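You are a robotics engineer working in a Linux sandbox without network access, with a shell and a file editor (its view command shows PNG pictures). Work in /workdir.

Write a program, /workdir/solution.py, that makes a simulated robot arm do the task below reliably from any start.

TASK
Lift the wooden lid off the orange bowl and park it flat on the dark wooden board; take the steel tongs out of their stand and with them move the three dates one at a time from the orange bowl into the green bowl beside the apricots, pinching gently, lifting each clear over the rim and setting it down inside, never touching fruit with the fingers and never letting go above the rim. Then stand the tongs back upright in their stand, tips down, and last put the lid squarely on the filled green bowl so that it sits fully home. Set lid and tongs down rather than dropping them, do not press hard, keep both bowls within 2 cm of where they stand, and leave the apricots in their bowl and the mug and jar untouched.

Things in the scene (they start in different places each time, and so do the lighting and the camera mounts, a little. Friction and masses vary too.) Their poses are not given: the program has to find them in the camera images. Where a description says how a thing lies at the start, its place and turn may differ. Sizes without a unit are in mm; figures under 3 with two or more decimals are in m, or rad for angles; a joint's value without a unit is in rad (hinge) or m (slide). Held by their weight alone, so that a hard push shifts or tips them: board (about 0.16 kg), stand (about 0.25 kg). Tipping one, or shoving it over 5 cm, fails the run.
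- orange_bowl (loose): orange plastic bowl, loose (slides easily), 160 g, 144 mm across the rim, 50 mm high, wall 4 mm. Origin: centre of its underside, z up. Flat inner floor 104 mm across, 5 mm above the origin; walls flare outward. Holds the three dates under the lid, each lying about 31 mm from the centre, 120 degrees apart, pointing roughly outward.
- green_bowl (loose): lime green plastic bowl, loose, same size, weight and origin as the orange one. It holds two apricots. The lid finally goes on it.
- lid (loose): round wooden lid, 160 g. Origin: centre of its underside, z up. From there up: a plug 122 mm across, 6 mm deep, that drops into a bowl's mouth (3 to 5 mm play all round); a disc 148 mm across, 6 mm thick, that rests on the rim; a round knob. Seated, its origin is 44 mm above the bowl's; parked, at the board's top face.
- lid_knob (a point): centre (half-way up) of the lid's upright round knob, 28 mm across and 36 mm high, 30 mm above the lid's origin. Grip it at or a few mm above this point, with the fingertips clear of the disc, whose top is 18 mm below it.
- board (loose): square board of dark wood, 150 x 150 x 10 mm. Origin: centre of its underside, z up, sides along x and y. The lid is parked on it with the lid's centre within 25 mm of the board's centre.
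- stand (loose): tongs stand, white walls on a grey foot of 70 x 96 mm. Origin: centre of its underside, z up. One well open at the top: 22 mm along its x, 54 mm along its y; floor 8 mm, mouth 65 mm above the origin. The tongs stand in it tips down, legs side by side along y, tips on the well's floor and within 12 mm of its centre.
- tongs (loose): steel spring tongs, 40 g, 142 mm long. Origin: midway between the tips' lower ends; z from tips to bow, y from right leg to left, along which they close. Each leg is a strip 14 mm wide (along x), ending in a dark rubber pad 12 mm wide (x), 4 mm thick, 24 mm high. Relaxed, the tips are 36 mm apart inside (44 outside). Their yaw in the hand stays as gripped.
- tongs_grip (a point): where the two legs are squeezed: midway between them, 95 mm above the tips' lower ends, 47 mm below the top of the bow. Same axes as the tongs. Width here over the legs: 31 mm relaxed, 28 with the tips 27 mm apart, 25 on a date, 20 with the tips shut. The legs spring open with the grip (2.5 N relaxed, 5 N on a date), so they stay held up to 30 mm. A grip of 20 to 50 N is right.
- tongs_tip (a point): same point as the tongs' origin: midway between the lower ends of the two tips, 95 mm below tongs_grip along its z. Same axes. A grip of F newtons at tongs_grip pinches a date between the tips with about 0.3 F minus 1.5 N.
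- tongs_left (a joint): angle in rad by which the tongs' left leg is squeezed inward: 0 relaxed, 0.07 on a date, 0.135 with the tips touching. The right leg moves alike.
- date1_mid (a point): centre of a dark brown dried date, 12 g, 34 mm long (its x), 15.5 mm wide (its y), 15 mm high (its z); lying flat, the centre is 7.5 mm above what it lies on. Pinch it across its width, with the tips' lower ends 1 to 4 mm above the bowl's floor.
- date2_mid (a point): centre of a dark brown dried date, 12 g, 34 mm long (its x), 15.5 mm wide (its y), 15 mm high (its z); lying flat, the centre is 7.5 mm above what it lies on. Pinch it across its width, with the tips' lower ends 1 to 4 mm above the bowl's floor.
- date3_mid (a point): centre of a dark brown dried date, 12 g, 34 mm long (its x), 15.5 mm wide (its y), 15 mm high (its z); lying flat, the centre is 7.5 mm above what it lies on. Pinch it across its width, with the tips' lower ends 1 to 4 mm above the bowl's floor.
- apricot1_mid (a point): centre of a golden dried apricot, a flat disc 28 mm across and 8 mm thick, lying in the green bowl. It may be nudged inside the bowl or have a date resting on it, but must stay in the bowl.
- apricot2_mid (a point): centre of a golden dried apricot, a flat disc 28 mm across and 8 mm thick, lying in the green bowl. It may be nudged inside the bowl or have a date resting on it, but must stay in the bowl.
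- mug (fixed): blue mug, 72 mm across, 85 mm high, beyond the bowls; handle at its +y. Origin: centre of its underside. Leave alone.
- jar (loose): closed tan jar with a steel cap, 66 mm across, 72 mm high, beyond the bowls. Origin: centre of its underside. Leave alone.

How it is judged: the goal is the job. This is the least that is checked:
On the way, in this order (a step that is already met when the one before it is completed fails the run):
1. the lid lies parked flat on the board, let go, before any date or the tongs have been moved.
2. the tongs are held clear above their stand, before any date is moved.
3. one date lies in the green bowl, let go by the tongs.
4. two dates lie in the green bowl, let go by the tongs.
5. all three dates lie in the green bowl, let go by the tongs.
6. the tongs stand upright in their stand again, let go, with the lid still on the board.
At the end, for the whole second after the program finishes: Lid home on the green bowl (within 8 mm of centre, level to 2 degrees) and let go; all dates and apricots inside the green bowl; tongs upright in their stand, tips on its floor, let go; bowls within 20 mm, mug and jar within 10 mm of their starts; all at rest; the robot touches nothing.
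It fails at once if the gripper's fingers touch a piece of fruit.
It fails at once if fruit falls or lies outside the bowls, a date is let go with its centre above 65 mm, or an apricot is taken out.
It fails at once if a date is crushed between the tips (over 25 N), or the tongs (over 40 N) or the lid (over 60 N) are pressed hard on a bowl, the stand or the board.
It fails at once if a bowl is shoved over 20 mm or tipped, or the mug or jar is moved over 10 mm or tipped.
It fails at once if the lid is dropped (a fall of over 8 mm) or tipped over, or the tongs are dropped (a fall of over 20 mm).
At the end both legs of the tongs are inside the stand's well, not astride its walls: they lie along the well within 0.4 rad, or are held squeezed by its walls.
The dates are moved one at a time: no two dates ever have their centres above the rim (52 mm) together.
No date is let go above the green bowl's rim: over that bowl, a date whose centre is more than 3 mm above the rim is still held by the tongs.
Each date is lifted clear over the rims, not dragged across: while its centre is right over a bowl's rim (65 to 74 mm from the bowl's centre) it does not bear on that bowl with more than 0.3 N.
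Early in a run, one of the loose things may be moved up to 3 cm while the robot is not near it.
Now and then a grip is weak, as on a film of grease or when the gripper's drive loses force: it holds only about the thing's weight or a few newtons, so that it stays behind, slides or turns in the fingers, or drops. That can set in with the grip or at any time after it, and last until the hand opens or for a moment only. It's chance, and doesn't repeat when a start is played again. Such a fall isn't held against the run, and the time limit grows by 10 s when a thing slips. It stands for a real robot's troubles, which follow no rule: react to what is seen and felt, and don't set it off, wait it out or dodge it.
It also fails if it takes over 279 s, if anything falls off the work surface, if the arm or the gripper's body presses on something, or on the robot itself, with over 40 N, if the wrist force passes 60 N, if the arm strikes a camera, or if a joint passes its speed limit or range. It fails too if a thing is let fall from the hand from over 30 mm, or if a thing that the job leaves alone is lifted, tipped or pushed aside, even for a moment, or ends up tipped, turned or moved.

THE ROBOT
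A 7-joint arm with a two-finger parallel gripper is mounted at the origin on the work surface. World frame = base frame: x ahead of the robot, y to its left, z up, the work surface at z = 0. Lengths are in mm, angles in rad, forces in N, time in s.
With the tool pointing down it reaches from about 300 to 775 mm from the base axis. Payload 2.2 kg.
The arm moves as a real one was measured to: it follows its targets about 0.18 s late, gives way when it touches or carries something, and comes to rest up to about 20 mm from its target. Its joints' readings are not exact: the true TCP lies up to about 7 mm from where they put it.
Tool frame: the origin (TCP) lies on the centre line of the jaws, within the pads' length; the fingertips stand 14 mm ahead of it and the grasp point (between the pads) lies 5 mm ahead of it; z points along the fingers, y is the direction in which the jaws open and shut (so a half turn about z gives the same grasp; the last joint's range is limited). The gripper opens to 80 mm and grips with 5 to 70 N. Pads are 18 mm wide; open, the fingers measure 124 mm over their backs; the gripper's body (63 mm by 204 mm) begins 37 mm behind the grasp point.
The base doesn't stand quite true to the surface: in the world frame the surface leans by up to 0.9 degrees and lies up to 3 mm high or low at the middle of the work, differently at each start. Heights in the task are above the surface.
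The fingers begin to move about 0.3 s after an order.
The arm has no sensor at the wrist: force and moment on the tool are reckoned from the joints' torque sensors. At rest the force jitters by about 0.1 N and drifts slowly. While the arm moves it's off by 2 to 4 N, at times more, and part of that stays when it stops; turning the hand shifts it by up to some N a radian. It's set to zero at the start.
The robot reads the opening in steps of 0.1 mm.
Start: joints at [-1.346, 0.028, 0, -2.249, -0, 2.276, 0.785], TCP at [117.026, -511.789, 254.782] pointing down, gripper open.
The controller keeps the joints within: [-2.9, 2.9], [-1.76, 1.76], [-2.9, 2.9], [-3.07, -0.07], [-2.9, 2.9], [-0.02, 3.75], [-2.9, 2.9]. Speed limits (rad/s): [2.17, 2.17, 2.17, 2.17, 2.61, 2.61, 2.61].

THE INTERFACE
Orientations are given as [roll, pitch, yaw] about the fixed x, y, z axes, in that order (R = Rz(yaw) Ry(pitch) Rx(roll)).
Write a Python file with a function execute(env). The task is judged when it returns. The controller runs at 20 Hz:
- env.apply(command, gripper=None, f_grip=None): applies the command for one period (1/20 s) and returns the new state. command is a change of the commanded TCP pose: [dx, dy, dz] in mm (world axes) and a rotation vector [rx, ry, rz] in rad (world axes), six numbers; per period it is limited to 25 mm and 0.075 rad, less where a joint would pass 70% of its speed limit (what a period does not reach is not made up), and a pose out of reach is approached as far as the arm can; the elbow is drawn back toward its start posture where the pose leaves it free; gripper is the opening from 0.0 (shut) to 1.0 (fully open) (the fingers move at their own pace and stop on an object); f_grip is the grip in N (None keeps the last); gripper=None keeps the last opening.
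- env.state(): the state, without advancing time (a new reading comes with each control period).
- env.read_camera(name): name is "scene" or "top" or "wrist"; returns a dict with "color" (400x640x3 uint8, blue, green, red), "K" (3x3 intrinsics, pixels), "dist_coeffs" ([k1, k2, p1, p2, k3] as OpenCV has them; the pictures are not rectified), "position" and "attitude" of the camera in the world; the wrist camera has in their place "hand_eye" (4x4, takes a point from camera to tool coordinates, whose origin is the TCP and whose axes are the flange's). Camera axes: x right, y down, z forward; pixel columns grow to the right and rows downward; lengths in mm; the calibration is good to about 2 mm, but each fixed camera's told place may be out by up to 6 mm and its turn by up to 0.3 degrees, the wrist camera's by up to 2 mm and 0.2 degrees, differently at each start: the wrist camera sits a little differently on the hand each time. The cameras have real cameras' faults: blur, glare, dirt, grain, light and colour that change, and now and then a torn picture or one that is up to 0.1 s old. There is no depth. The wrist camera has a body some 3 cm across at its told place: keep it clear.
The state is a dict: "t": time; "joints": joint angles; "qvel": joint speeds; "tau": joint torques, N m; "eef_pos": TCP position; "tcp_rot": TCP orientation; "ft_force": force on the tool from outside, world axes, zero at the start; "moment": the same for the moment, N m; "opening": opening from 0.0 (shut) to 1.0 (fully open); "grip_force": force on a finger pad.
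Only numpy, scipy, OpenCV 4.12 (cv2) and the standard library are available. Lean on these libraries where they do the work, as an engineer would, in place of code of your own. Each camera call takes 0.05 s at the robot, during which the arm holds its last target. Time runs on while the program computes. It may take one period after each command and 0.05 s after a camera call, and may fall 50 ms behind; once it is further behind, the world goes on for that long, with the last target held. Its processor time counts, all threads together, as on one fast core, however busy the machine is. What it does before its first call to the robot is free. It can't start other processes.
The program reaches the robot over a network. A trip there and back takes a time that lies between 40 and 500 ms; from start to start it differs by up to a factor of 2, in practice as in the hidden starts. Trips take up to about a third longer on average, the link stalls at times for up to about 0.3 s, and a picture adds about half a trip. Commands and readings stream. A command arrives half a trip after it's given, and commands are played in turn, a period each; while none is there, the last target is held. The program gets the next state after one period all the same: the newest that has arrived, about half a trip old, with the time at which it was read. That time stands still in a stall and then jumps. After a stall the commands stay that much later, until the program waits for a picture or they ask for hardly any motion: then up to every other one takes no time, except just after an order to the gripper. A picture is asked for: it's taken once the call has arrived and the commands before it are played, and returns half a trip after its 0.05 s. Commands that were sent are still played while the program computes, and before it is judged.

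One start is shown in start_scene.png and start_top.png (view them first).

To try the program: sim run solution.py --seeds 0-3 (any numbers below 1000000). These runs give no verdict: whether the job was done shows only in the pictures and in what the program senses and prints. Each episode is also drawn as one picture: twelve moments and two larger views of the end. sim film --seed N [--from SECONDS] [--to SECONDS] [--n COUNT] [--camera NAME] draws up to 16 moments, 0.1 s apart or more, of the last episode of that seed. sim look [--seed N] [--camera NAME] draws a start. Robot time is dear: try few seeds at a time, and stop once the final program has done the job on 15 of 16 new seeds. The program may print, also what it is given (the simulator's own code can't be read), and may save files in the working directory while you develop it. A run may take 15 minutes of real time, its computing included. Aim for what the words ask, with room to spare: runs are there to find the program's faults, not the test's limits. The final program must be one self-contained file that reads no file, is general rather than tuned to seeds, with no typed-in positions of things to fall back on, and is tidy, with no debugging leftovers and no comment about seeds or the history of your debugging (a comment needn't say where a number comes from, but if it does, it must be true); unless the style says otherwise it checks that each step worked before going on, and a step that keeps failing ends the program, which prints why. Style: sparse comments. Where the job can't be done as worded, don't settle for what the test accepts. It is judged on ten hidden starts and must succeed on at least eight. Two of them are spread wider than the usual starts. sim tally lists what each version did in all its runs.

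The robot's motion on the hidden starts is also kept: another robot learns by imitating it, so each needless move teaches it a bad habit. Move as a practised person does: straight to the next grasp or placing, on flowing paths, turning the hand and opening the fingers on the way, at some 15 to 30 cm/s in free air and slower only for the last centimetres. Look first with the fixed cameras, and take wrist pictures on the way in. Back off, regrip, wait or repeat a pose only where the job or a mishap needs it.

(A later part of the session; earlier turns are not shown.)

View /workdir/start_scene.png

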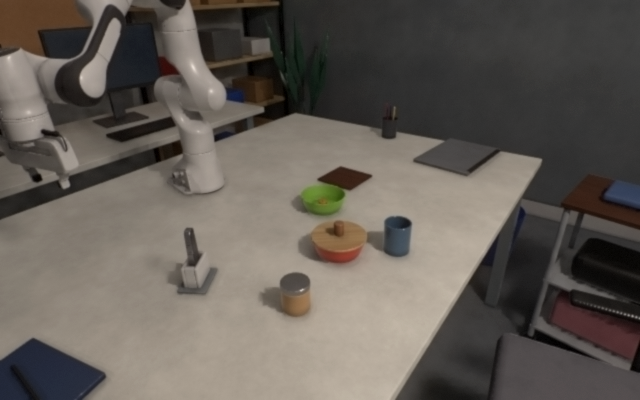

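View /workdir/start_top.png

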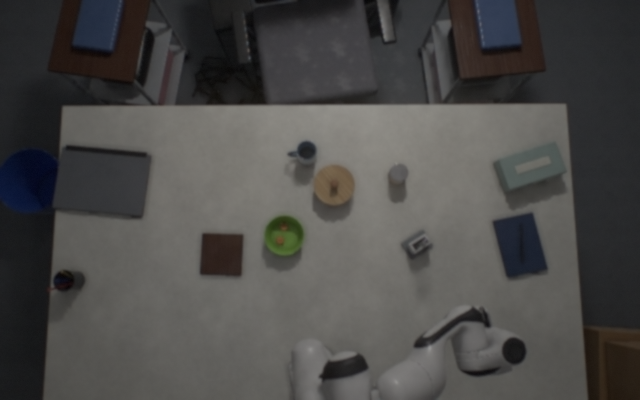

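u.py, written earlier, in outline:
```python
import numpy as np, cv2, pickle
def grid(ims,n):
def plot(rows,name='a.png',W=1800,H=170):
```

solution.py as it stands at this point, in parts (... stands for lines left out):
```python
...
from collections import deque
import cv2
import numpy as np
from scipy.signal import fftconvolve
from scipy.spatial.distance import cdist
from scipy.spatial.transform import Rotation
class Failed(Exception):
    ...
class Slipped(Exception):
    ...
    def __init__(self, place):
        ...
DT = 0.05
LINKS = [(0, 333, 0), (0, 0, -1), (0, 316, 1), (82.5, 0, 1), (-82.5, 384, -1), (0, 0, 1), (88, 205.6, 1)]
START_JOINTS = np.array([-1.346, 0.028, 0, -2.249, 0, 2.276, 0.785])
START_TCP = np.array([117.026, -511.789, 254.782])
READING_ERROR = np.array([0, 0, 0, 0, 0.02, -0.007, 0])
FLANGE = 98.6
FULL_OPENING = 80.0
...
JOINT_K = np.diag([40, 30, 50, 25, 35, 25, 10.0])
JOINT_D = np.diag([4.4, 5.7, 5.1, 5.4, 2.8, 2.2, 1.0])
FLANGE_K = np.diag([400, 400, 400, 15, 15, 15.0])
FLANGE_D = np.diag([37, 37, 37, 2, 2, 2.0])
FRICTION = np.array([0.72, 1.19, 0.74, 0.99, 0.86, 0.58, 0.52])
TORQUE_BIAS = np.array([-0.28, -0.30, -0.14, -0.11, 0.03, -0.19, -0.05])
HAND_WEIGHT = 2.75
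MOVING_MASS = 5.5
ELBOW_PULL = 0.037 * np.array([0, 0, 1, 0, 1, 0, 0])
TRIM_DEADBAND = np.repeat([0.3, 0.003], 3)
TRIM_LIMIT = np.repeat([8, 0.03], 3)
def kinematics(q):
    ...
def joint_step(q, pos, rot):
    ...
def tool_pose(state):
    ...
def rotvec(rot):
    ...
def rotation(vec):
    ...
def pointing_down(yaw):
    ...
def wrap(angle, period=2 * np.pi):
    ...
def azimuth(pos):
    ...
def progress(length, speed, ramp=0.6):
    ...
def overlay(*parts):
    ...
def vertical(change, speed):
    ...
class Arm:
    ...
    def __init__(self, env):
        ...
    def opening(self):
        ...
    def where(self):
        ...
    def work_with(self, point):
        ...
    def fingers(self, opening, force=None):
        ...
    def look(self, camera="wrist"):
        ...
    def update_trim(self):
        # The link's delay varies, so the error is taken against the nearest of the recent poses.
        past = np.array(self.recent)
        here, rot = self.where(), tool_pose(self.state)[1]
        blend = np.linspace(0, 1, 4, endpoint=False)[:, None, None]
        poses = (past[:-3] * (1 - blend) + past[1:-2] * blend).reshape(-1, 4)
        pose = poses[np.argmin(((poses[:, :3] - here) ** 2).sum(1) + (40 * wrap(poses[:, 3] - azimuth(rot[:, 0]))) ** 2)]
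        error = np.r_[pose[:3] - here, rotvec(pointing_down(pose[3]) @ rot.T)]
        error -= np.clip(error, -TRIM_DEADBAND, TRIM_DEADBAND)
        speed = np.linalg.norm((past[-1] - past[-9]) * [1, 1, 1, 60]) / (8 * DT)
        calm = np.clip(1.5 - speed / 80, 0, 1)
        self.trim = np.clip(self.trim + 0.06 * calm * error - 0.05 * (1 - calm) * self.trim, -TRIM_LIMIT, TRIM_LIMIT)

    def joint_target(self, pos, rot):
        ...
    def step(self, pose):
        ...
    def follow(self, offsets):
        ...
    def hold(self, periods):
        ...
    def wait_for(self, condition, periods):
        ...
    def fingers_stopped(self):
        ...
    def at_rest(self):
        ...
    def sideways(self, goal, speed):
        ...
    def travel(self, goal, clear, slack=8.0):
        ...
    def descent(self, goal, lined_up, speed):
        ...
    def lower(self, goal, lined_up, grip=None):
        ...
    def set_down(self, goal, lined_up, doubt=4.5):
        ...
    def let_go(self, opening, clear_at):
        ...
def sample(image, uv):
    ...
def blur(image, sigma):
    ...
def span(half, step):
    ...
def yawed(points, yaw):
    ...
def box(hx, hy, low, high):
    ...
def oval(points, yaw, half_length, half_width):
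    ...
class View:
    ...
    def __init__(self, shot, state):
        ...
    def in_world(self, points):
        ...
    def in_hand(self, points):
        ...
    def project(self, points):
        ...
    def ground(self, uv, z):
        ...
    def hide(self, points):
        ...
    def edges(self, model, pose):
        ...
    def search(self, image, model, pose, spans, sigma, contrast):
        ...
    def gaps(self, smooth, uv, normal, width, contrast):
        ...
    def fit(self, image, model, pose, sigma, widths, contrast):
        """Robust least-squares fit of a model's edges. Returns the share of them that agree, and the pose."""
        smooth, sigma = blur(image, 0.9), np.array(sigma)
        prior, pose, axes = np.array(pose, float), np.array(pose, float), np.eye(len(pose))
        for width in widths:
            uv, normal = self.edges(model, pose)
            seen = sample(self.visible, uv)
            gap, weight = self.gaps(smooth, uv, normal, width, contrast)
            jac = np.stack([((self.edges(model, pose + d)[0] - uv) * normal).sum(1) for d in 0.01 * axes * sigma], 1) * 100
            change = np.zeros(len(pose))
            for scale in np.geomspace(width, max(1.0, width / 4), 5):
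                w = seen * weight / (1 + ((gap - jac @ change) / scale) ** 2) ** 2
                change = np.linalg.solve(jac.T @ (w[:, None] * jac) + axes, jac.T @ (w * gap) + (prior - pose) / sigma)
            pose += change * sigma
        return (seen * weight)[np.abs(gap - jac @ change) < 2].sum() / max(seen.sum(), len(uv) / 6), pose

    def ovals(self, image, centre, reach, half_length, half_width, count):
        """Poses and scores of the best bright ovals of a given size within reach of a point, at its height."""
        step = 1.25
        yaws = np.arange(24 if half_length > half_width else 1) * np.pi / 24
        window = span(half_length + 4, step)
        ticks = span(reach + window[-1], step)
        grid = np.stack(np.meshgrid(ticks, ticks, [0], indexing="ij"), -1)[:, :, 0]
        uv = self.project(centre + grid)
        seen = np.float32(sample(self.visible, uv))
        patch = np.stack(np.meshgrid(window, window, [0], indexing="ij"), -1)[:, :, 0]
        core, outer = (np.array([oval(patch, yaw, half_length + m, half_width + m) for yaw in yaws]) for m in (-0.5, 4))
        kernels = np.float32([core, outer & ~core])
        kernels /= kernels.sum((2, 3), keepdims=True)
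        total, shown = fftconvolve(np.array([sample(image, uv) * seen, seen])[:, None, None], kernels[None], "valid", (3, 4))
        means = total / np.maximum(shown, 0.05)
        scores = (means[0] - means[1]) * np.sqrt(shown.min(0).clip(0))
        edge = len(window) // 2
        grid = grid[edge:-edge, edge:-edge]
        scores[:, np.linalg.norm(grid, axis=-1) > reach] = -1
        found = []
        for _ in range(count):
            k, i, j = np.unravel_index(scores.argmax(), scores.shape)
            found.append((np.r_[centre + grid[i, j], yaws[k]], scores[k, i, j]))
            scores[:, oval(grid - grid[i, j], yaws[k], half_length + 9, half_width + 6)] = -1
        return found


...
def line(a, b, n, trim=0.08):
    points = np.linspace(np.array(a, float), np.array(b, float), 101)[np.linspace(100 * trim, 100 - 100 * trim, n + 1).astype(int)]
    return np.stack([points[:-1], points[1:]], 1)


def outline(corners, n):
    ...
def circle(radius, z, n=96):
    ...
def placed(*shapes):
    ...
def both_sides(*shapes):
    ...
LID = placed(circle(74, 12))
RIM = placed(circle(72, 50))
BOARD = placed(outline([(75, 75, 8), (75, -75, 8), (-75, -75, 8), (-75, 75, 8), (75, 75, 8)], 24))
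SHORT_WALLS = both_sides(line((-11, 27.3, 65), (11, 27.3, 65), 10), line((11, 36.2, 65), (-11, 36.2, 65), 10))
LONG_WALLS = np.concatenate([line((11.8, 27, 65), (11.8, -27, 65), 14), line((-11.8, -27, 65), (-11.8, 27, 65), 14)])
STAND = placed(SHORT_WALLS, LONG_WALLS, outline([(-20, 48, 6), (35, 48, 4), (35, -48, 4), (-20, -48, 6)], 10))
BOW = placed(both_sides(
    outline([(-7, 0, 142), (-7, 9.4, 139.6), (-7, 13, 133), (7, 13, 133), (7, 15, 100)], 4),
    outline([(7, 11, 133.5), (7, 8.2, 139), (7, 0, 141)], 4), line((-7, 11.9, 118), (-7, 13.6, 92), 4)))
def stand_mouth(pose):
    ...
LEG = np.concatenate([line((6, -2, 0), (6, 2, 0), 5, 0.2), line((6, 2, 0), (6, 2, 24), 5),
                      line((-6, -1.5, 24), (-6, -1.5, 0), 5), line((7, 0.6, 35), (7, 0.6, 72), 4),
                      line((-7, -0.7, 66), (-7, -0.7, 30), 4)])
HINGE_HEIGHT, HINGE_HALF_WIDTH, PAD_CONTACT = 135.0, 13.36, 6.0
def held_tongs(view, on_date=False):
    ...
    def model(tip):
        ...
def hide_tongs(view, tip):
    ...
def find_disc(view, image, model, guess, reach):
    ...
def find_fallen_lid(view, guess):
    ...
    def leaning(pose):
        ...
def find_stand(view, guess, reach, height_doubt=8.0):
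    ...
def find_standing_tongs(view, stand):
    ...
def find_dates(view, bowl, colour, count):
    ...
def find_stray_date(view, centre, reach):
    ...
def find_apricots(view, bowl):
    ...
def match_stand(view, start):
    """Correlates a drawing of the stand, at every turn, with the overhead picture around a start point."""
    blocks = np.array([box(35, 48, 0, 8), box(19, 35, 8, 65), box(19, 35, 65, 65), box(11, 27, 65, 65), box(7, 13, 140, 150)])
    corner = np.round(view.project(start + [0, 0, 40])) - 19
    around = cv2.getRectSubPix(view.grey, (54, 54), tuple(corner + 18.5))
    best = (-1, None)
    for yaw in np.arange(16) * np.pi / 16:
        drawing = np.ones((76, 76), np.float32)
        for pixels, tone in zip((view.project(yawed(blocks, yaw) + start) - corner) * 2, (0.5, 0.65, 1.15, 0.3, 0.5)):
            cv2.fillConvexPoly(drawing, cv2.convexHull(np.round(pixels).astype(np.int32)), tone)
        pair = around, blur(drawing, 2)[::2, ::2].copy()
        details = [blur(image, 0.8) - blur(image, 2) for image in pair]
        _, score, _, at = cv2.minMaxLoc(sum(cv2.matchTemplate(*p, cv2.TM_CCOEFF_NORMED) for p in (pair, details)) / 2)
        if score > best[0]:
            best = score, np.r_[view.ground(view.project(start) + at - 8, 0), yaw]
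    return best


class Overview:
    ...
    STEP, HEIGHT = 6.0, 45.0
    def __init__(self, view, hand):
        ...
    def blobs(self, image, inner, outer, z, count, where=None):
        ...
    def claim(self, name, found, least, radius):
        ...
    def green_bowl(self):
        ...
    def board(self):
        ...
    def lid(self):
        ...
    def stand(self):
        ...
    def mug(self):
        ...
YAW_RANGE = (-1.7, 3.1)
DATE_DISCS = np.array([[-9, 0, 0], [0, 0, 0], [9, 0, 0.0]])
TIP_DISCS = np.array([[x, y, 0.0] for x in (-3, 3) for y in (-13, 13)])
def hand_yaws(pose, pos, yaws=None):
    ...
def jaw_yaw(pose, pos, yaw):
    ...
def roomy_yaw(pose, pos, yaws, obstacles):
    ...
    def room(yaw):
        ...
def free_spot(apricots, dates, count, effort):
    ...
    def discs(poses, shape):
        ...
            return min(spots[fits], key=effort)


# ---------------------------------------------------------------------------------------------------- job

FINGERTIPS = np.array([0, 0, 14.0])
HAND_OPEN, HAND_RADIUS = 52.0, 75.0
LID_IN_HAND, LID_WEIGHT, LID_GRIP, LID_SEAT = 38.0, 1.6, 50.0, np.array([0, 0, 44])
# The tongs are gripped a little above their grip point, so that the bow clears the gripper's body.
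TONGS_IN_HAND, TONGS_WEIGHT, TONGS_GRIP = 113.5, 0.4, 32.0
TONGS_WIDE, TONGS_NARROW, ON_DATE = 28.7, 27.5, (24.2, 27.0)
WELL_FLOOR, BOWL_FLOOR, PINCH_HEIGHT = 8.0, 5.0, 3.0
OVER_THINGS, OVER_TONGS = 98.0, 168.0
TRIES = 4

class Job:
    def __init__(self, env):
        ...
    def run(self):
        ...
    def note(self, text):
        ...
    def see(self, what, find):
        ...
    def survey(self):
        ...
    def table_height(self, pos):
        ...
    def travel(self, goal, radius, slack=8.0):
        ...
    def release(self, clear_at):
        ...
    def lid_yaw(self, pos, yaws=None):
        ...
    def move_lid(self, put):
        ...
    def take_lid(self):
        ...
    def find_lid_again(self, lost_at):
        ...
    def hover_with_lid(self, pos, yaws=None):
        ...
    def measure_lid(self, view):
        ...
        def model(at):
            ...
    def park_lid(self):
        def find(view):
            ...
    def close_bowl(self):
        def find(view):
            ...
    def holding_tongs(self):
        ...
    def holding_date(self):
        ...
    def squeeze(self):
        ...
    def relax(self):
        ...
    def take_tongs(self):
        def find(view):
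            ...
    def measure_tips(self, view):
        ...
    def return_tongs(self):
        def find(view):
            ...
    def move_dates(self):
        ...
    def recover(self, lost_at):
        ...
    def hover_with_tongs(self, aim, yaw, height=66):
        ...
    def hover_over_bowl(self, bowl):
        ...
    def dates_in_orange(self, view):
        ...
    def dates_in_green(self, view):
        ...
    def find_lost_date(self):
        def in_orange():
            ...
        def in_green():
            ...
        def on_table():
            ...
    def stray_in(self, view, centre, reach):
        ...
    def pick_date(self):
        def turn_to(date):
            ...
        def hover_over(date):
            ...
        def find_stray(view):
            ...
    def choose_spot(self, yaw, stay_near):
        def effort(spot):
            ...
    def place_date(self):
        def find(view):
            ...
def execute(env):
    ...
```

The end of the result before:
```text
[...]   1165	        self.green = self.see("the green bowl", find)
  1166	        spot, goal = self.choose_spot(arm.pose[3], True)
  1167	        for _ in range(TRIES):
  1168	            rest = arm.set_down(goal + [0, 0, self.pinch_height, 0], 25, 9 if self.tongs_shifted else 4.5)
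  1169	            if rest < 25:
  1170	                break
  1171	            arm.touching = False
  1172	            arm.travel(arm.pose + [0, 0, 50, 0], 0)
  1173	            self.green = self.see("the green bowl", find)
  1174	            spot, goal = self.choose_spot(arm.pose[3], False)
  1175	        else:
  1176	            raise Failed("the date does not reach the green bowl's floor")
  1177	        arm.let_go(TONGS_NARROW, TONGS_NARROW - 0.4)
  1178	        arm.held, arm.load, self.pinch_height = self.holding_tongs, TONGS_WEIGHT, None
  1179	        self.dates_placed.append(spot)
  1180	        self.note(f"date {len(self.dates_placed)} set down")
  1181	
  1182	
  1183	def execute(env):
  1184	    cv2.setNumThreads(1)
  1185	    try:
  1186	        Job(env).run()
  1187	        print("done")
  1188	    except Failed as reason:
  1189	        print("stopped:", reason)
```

```bash
cd /workdir && cat -n solution.py | sed -n '783,897p'; awk 'length>120{print FNR": "length}' solution.py; cat ed.py; cat rec.py
```

```text
   783	    def survey(self):
   784	        for attempt in range(TRIES):
   785	            view = self.arm.look("top")
   786	            overview = Overview(view, self.arm.where())
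   787	            try:
   788	                self.green, self.board, self.orange = overview.green_bowl(), overview.board(), overview.lid()
   789	                self.stand, self.mug = overview.stand(), overview.mug()
   790	                break
   791	            except Failed:
   792	                if attempt == TRIES - 1:
   793	                    raise
   794	        self.lid = self.orange + LID_SEAT
   795	        self.apricots = [at for at, _ in find_apricots(view, self.green)]
   796	
   797	    def table_height(self, pos):
   798	        known = np.array([self.orange, self.green, self.stand[:3], self.board[:3]])
   799	        weights = 1 / (cdist([pos[:2]], known[:, :2])[0] ** 2 + 1)
   800	        return np.average(known[:, 2], weights=weights)
   801	
   802	    def travel(self, goal, radius, slack=8.0):
   803	        """Moves the work point, which has things within `radius` around it, over whatever lies in the way."""
   804	        path = np.linspace(self.arm.pose[:2], goal[:2], 60)
   805	        by_tongs = self.tongs_in_stand and cdist(path, [self.stand[:2]]).min() < radius + 65
   806	        clear = (OVER_TONGS if by_tongs else OVER_THINGS) + max(self.table_height(path[0]), self.table_height(goal))
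   807	        self.arm.travel(goal, clear, slack)
   808	
   809	    def release(self, clear_at):
   810	        self.arm.let_go(HAND_OPEN, clear_at)
   811	        self.arm.work_with(FINGERTIPS)
   812	
   813	    # The lid
   814	
   815	    def lid_yaw(self, pos, yaws=None):
   816	        return roomy_yaw(self.arm.pose, pos, yaws, [(self.stand, 35), (self.mug, 55)])
   817	
   818	    def move_lid(self, put):
   819	        for _ in range(TRIES):
   820	            try:
   821	                self.take_lid()
   822	                if put():
   823	                    return
   824	            except Slipped as slip:
   825	                self.note("the lid slipped")
   826	                self.release(0)
   827	                self.find_lid_again(slip.place)
   828	        raise Failed("the lid could not be moved")
   829	
   830	    def take_lid(self):
   831	        arm = self.arm
   832	        arm.fingers(HAND_OPEN, LID_GRIP)
   833	        if self.regrip_yaws is None:
   834	            yaw = self.lid_yaw(self.lid)
   835	            self.travel(np.r_[self.lid + [0, 0, 125], yaw], HAND_RADIUS, 4)
   836	            lid = self.see("the lid", lambda view: find_disc(view, view.red, LID, self.lid, 54))
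   837	            if not self.lid_seen:
   838	                # The overhead camera's error is much the same for everything it saw.
   839	                for thing in (self.orange, self.green, self.board, self.stand, self.mug):
   840	                    thing[:3] += lid - self.lid
   841	            self.lid, self.lid_seen = lid, True
   842	        else:
   843	            yaw, self.regrip_yaws = self.lid_yaw(self.lid, self.regrip_yaws), None
   844	        arm.work_with([0, 0, LID_IN_HAND])
   845	        arm.lower(np.r_[self.lid, yaw], 45, grip=(0, LID_GRIP))
   846	        if not arm.wait_for(lambda: arm.opening < 31 and arm.fingers_stopped(), 40) or arm.opening < 24:
   847	            raise Slipped(self.lid)
   848	        arm.held, arm.load = lambda: arm.opening > 22, LID_WEIGHT
   849	        self.note("lid gripped")
   850	
   851	    def find_lid_again(self, lost_at):
   852	        below = np.r_[lost_at[:2], self.table_height(lost_at)]
   853	        self.travel(np.r_[below + [0, 0, 190], self.lid_yaw(below)], HAND_RADIUS, 4)
   854	        self.lid, slope = self.see("the fallen lid", lambda view: find_fallen_lid(view, below))
   855	        # Jaws that close along a leaning lid's slope bring it level.
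   856	        leaning = np.linalg.norm(slope) > 0.08
   857	        self.regrip_yaws = azimuth(slope) + np.array([-np.pi, np.pi]) / 2 if leaning else span(3.1, 0.1)
   858	
   859	    def hover_with_lid(self, pos, yaws=None):
   860	        """Stops a little short of pos, where the wrist camera sees past the lid."""
   861	        yaw = self.lid_yaw(pos, yaws)
   862	        self.travel(np.r_[pos[:3] + yawed(np.array([-25, 0, OVER_THINGS]), yaw), yaw], 76)
   863	        return yaw
   864	
   865	    def measure_lid(self, view):
   866	        """Finds the lid in the hand, and blanks it out of the view."""
   867	        def model(at):
   868	            return view.in_world(LID(np.zeros(3)) * [1, -1, -1] + at)
   869	
   870	        nominal = np.array([0, 0, LID_IN_HAND])
   871	        _, at = view.search(view.red, model, nominal, {0: span(8, 1), 1: span(4, 1), 2: np.arange(-6, 23, 2)}, 4, 0.2)
   872	        share, at = view.fit(view.red, model, at, [5, 5, 5], (10, 5, 4), 0.08)
   873	        if share > 0.35:
   874	            self.arm.work_with(at)
   875	        view.hide(view.in_world(np.vstack([circle(77.5, -12), circle(77.5, -6)]) + self.arm.point))
   876	
   877	    def park_lid(self):
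   878	        def find(view):
   879	            self.measure_lid(view)
   880	            grid = {0: span(42, 2), 1: span(42, 2), 3: span(0.24, 0.08)}
   881	            _, pose = view.search(view.shade, BOARD, self.board, grid, 2.5, 0.3)
   882	            share, pose = view.fit(view.shade, BOARD, pose, [4, 4, 0.01, 0.1], (6, 4), 0.2)
   883	            sides = sample(view.visible, view.edges(BOARD, pose)[0]).reshape(2, 2, -1).sum((0, 2))
   884	            return pose if share > 0.5 and sides.min() >= 3 else None
   885	
   886	        # With a corner of the board ahead, two of its sides show past the lid.
   887	        corners = np.add.outer(self.board[3] + np.pi / 4 + np.arange(4) * np.pi / 2, span(0.2, 0.1)).ravel()
   888	        yaw = self.hover_with_lid(self.board, corners)
   889	        self.board = self.see("the board", find)
   890	        rest = self.arm.set_down(np.r_[self.board[:3] + [0, 0, 10], yaw], 65, doubt=9)
   891	        self.lid = self.arm.where()
   892	        if rest > 20:
   893	            raise Failed("something is in the lid's way")
   894	        self.board[2] = self.lid[2] - 10
   895	        self.release(36)
   896	        self.note("lid parked")
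   897	        return True
159: 121
441: 123
462: 125
479: 131
601: 126
def sub(a,b,f='solution.py'):
    s=open(f).read(); assert s.count(a)==1,(s.count(a),a); open(f,'w').write(s.replace(a,b))
def between(a,b,new,f='solution.py'):
    s=open(f).read(); assert s.count(a)==1,(s.count(a),a); i=s.index(a); j=s.index(b,i); open(f,'w').write(s[:i]+new+s[j:])
import sys; sys.path.insert(0,'/workdir')
import solution as S, dev, numpy as np
def execute(env,hook=None):
    env=dev.Rec(env); init=S.Arm.__init__
    def i2(a,e): init(a,e); env.tag=lambda:(a.pose.copy(),a.point.copy(),a.touching)
    S.Arm.__init__=i2
    try: S.execute(env); env.read_camera('top'); env.read_camera('scene')
    finally: env.save('r')
```

```bash
cd /workdir && python3 - <<'E'
from ed import *
sub("""        pose = poses[np.argmin(((poses[:, :3] - here) ** 2).sum(1) + (40 * wrap(poses[:, 3] - azimuth(rot[:, 0]))) ** 2)]
""","""        turned = wrap(poses[:, 3] - azimuth(rot[:, 0]))
        pose = poses[np.argmin(((poses[:, :3] - here) ** 2).sum(1) + (40 * turned) ** 2)]
""")
sub("""            jac = np.stack([((self.edges(model, pose + d)[0] - uv) * normal).sum(1) for d in 0.01 * axes * sigma], 1) * 100
""","""            nudged = np.array([self.edges(model, pose + nudge)[0] for nudge in 0.01 * axes * sigma])
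            jac = 100 * ((nudged - uv) * normal).sum(2).T
""")
sub("""        total, shown = fftconvolve(np.array([sample(image, uv) * seen, seen])[:, None, None], kernels[None], "valid", (3, 4))
""","""        layers = np.array([sample(image, uv) * seen, seen])
        total, shown = fftconvolve(layers[:, None, None], kernels[None], "valid", (3, 4))
""")
sub("""    points = np.linspace(np.array(a, float), np.array(b, float), 101)[np.linspace(100 * trim, 100 - 100 * trim, n + 1).astype(int)]
""","""    points = np.array(a) + np.outer(np.linspace(trim, 1 - trim, n + 1), np.subtract(b, a))
""")
sub("""    blocks = np.array([box(35, 48, 0, 8), box(19, 35, 8, 65), box(19, 35, 65, 65), box(11, 27, 65, 65), box(7, 13, 140, 150)])
""","""    blocks = np.array([box(35, 48, 0, 8), box(19, 35, 8, 65), box(19, 35, 65, 65), box(11, 27, 65, 65),
                       box(7, 13, 140, 150)])
""")
sub("""LID_IN_HAND, LID_WEIGHT, LID_GRIP, LID_SEAT = 38.0, 1.6, 50.0, np.array([0, 0, 44])
""","""LID_IN_HAND, LID_WEIGHT, LID_GRIP = 38.0, 1.6, 50.0
LID_SEAT = np.array([0, 0, 44])
""")
E
python3 -m py_compile solution.py; awk 'length>120{print FNR": "length}' solution.py
python3 - <<'E'
import ast,re
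s=open('/workdir/solution.py').read()
t=ast.parse(s)
names=set()
for n in ast.walk(t):
    if isinstance(n,(ast.FunctionDef,ast.ClassDef)): names.add(n.name)
    if isinstance(n,ast.Name) and isinstance(n.ctx,ast.Store): names.add(n.id)
    if isinstance(n,ast.Attribute) and isinstance(n.ctx,ast.Store): names.add(n.attr)
    if isinstance(n,ast.arg): names.add(n.arg)
print([n for n in names if len(re.findall(r'\b'+n+r'\b',s))<2])
E
sim run rec.py --seeds 133,136,116,128
```

```text
['execute']
seed 133: ran (73.53 s, 0.53 s of it while the program computed)
  peaks (forces smoothed over 0.04 s; joint_speed as a share of its limit): {'wrist_N': 8.1, 'joint_speed': 0.42}
  printed:
      7.1 s  lid gripped
     13.2 s  lid parked
     18.2 s  tongs gripped
     25.0 s  date pinched
     30.9 s  date 1 set down
     36.4 s  date pinched
     42.7 s  date 2 set down
     48.2 s  date pinched
     54.3 s  date 3 set down
     59.6 s  tongs in their stand
     64.6 s  lid gripped
     71.8 s  lid on the green bowl, 1.7 mm from where it was aimed
    done
    saved d/r_8644.pkl
seed 136: ran (75.27 s, 0.68 s of it while the program computed)
  peaks (forces smoothed over 0.04 s; joint_speed as a share of its limit): {'wrist_N': 9.13, 'joint_speed': 0.39}
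  printed:
      6.9 s  lid gripped
     13.0 s  lid parked
     18.0 s  tongs gripped
     24.3 s  date pinched
     30.2 s  date 1 set down
     35.9 s  date pinched
     42.0 s  date 2 set down
     47.9 s  date pinched
     54.5 s  date 3 set down
     60.5 s  tongs in their stand
     65.5 s  lid gripped
     73.7 s  lid on the green bowl, 1.0 mm from where it was aimed
    done
    saved d/r_1591.pkl
seed 116: ran (71.79 s, 0.67 s of it while the program computed)
  peaks (forces smoothed over 0.04 s; joint_speed as a share of its limit): {'wrist_N': 7.0, 'joint_speed': 0.45}
  printed:
      5.8 s  lid gripped
     11.9 s  lid parked
     16.9 s  tongs gripped
     22.1 s  date pinched
     27.8 s  date 1 set down
     33.0 s  date pinched
     38.6 s  date 2 set down
     45.2 s  date pinched
     51.1 s  date 3 set down
     57.5 s  tongs in their stand
     62.4 s  lid gripped
     70.2 s  lid on the green bowl, 2.4 mm from where it was aimed
    done
    saved d/r_73.pkl
seed 128: ran (78.04 s, 0.62 s of it while the program computed)
  peaks (forces smoothed over 0.04 s; joint_speed as a share of its limit): {'wrist_N': 6.51, 'joint_speed': 0.4}
  printed:
      7.1 s  lid gripped
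     14.1 s  lid parked
     19.2 s  tongs gripped
     25.0 s  date pinched
     31.9 s  date 1 set down
     38.5 s  date pinched
     45.7 s  date 2 set down
     52.1 s  date pinched
     59.4 s  date 3 set down
     65.2 s  tongs in their stand
     70.2 s  lid gripped
     76.3 s  lid on the green bowl, 0.6 mm from where it was aimed
    done
    saved d/r_2330.pkl
seed 116 drawn, picture: /workdir/pics/film_85_116.png
seed 128 drawn, picture: /workdir/pics/film_85_128.png
seed 133 drawn, picture: /workdir/pics/film_85_133.png
seed 136 drawn, picture: /workdir/pics/film_85_136.png
4 run
```

View /workdir/pics/film_85_133.png

```bash
cd /workdir && cat chk.py; python3 chk.py 8644 1591 73 2330; sim tally | tail -30
```

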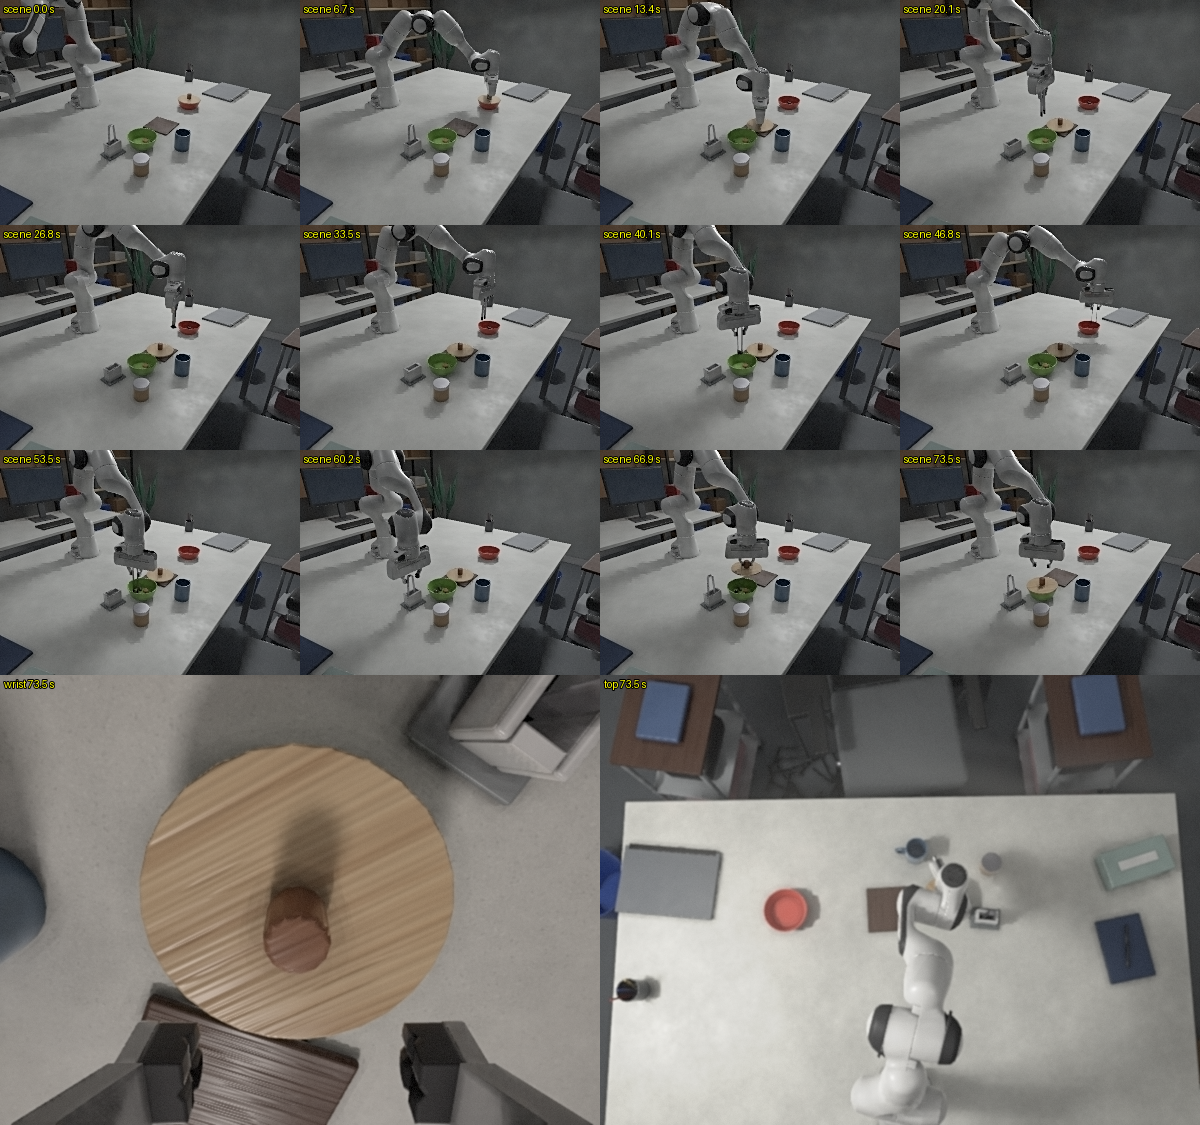

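```text
from u import *
from solution import *
import sys
np.set_printoptions(precision=1,suppress=True,linewidth=170)
o=[]
for f in sys.argv[1:]:
    log,pics,_=pickle.load(open(f'd/r_{f}.pkl','rb'));a=View(*pics[0][1:3]);b=View(*pics[-2][1:3])
    print(f,'speed at pics',[round(float(np.linalg.norm(kinematics(p[2]['joints'])[2][:3]@p[2]['qvel'])*1000)) for p in pics[1:-2]])
    d=np.clip(128+(blur(b.image,.7)-blur(a.image,.7))*200,0,255).astype(np.uint8)
    z=lambda im:cv2.resize(im[115:275,190:446],(448,280),interpolation=cv2.INTER_CUBIC)
    w=lambda k:cv2.resize(np.clip(np.maximum(View(*pics[k][1:3]).image,0)**.7*170,0,255).astype(np.uint8),(448,280),interpolation=cv2.INTER_AREA)
    o+=[z(d),w(2),w(-5),w(-1)]
cv2.imwrite('a.png',grid(o,4))
8644 speed at pics [15, 4, 6, 6, 1, 4, 5, 2, 7, 5, 7, 1, 1, 2, 2]
1591 speed at pics [16, 5, 3, 9, 1, 6, 5, 2, 3, 2, 5, 3, 1, 6, 2]
73 speed at pics [5, 7, 14, 1, 1, 3, 7, 3, 3, 1, 6, 4, 0, 3, 1]
2330 speed at pics [17, 5, 7, 6, 1, 3, 4, 6, 6, 6, 5, 2, 1, 6, 0]
version 1, p0.py: 12 runs, on seeds 0-11; peak wrist force 0 N, highest fall 0 mm, largest shift of a thing to be left alone 0 mm
version 2, p1.py: 2 runs, on seeds 2-3; peak wrist force 1 N, highest fall 0 mm, largest shift of a thing to be left alone 0 mm
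version 3, p2.py: 2 runs, on seeds 4-5; peak wrist force 1 N, highest fall 0 mm, largest shift of a thing to be left alone 0 mm
version 4, p3.py: 3 runs, on seeds 0-2; peak wrist force 11 N, highest fall 0 mm, largest shift of a thing to be left alone 0 mm
version 5, rec.py: 13 runs, on seeds 0-12; peak wrist force 9 N, highest fall 1 mm, largest shift of a thing to be left alone 4 mm
version 6, rec.py: 7 runs, on seeds 4,6,11,116,128,133,136; peak wrist force 9 N, highest fall 1 mm, largest shift of a thing to be left alone 3 mm
version 7, inj.py: 4 runs, on seeds 3,5,7,12; peak wrist force 13 N, highest fall 154 mm, largest shift of a thing to be left alone 36 mm
version 8, cal.py: 2 runs, on seeds 20-21; peak wrist force 8 N, highest fall 0 mm, largest shift of a thing to be left alone 1 mm
version 9, p4.py: 40 runs, on seeds 100-139; peak wrist force 0 N, highest fall 0 mm, largest shift of a thing to be left alone 0 mm
The program as it stands hasn't run.
```

View /workdir/a.png

```bash
cd /workdir && sim --help; sim tally --help; cat show.py
```

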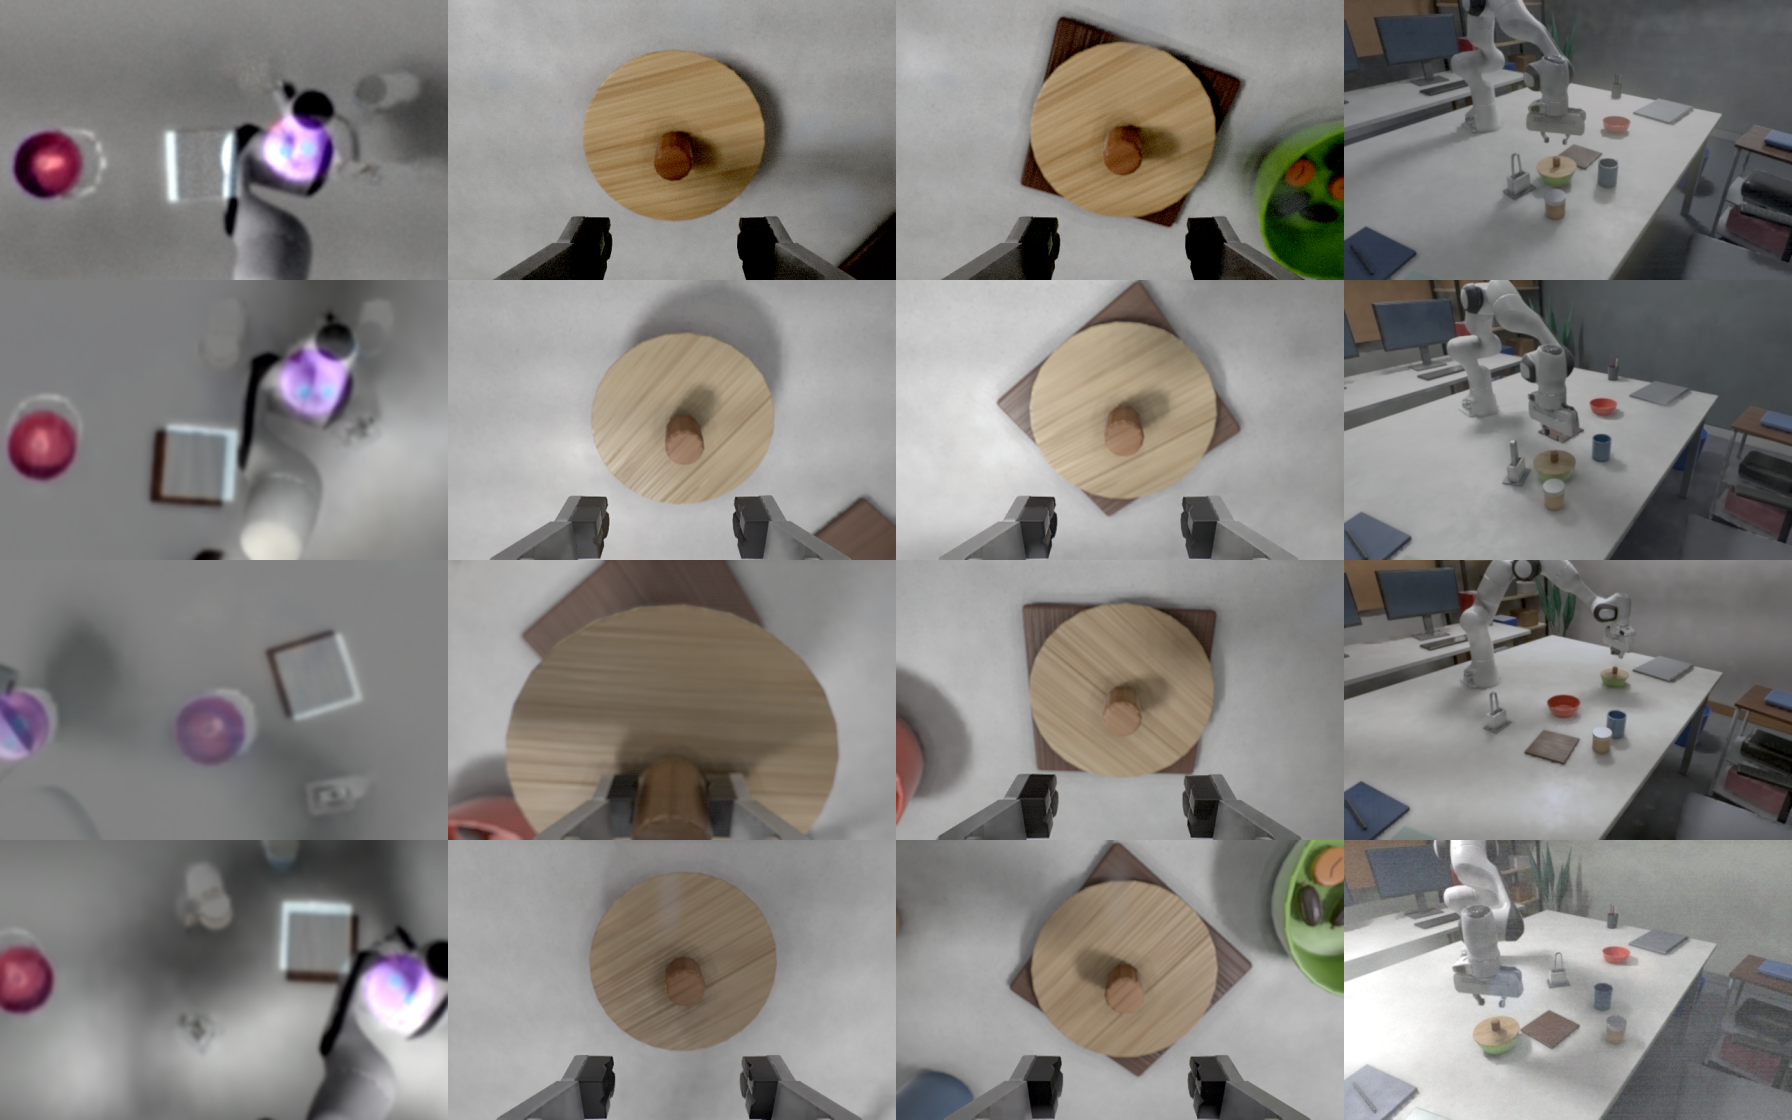

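```text
usage: sim [-h] {run,look,film,tally} ...

positional arguments:
  {run,look,film,tally}

options:
  -h, --help            show this help message and exit
usage: sim tally [-h] [program]

positional arguments:
  program

options:
  -h, --help  show this help message and exit
import sys
from u import *
from solution import *
log,pics,_=pickle.load(open(f'd/r_{sys.argv[1]}.pkl','rb'))
ks=eval(sys.argv[2]) if len(sys.argv)>2 else range(len(pics))
o=[]
for k in ks:
    v=View(*pics[k][1:3]);im=np.clip(np.maximum(v.image,0)**.7*170,0,255).astype(np.uint8);cv2.putText(im,f'{k} t={pics[k][2]["t"]:.1f}',(10,30),0,1,(0,255,255),2);o.append(cv2.resize(im,None,fx=.7,fy=.7,interpolation=cv2.INTER_AREA) if len(ks)>9 else im)
cv2.imwrite('a.png',grid(o,4 if len(ks)>9 else 3))
t=np.array([l[2]['t'] for l in log]);X=np.array([tool_pose(l[2])[0] for l in log]);C=np.array([l[0] for l in log])
plot([('xyz',*[(t,X[:,i]) for i in range(2)]),('z',(t,X[:,2])),('cmd',*[(t,C[:,i]*20) for i in range(3)]),('q7',(t,np.array([l[2]['joints'][6] for l in log]))),('open',(t,np.array([min(l[2]['opening']*80,40) for l in log])),(t,np.array([min(40,l[2]['grip_force']) for l in log]))),('F',*[(t,np.array([l[2]['ft_force'][i] for l in log])) for i in range(3)])],'b.png')
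```

```bash
cd /workdir && cat > t17.py <<'E'
from u import *
from solution import *
import sys
np.set_printoptions(precision=1,suppress=True,linewidth=170)
o=[]
for f in sys.argv[1:]:
    log,pics,_=pickle.load(open(f'd/r_{f}.pkl','rb'))
    top=View(*pics[0][1:3]);ov=Overview(top,START_TCP);g=ov.green_bowl();ov.board();org=ov.lid()
    row=[]
    for k,p in enumerate(pics):
        if p[0]!='wrist':continue
        v=View(*p[1:3])
        for name,im,at in (('g',v.green,g),('o',v.red,org)):
            if np.linalg.norm((v.tcp-at)[:2])<60 and v.tcp[2]>150 and v.opening<30:
                b=find_disc(v,im,RIM,at,30)
                if b is None: continue
                print(f,k,name,b, [a for a,s in find_apricots(v,b)] if name=='g' else '')
                t=span(75,.5);G=np.stack(np.meshgrid(-t,-t,[13],indexing='ij'),-1)[:,:,0]
                row.append((name,np.clip(np.maximum(sample(v.image,v.project(G+b)),0)**.6*200,0,255).astype(np.uint8)))
    row=[r for n,r in row if n=='g'][:4];row+=[row[0]*0]*(4-len(row));o+=row
cv2.imwrite('a.png',grid(o,4))
E
python3 t17.py 8644 1591 73 2330; cp a.png c.png; python3 show.py 8644
```

View /workdir/c.png

View /workdir/b.png

```text
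8644 6 o [557.  374.3  -1.5] 
8644 7 g [ 585.2 -149.4    1.5] [array([  7.5, -23.8]), array([ 2.5, 23.8])]
8644 8 o [557.2 373.9  -1.1] 
8644 9 g [ 586.2 -150.9    1.9] [array([ 1.2, 22.5]), array([  6.2, -23.8])]
8644 10 o [557.4 374.6  -1. ] 
8644 11 g [ 585.7 -151.1    1.3] [array([ 2.5, 22.5]), array([  6.2, -25. ])]
1591 6 o [511.4 353.9   0.2] 
1591 7 g [ 639.6 -204.7   -1.8] [array([-10. ,  17.5]), array([ -8.8, -32.5])]
1591 8 o [512.6 355.9   0.5] 
1591 9 g [ 641.9 -204.5   -1.3] [array([ -8.8, -32.5]), array([-10.,  15.])]
1591 10 o [514.1 356.1   0.9] 
1591 11 g [ 644.1 -206.8   -1.4] [array([-10. , -32.5]), array([-10. ,  13.8])]
73 6 o [509.1  13.9   1. ] 
73 7 g [527.9 412.8   3.5] [array([-28.8,  17.5]), array([11.2, -5. ])]
73 8 o [508.1  12.6   1. ] 
73 9 g [527.1 413.2   4.2] [array([ 8.8, -3.8]), array([-28.8,  15. ])]
73 10 o [511.4  13.2   1.4] 
73 11 g [528.9 414.9   4.2] [array([10. , -3.8]), array([-27.5,  15. ])]
2330 6 o [565.9 399.1   1.1] 
2330 7 g [ 543.3 -391.    -0.6] [array([21.2,  0. ]), array([-16.2, -27.5])]
2330 8 o [565.8 398.6   1.1] 
2330 9 g [ 543.6 -390.6   -0.7] [array([26.2,  0. ]), array([-16.2, -27.5])]
2330 10 o [566.7 399.5   0.8] 
2330 11 g [ 544.5 -391.5   -0.4] [array([-16.2, -27.5]), array([27.5, -3.8])]
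```

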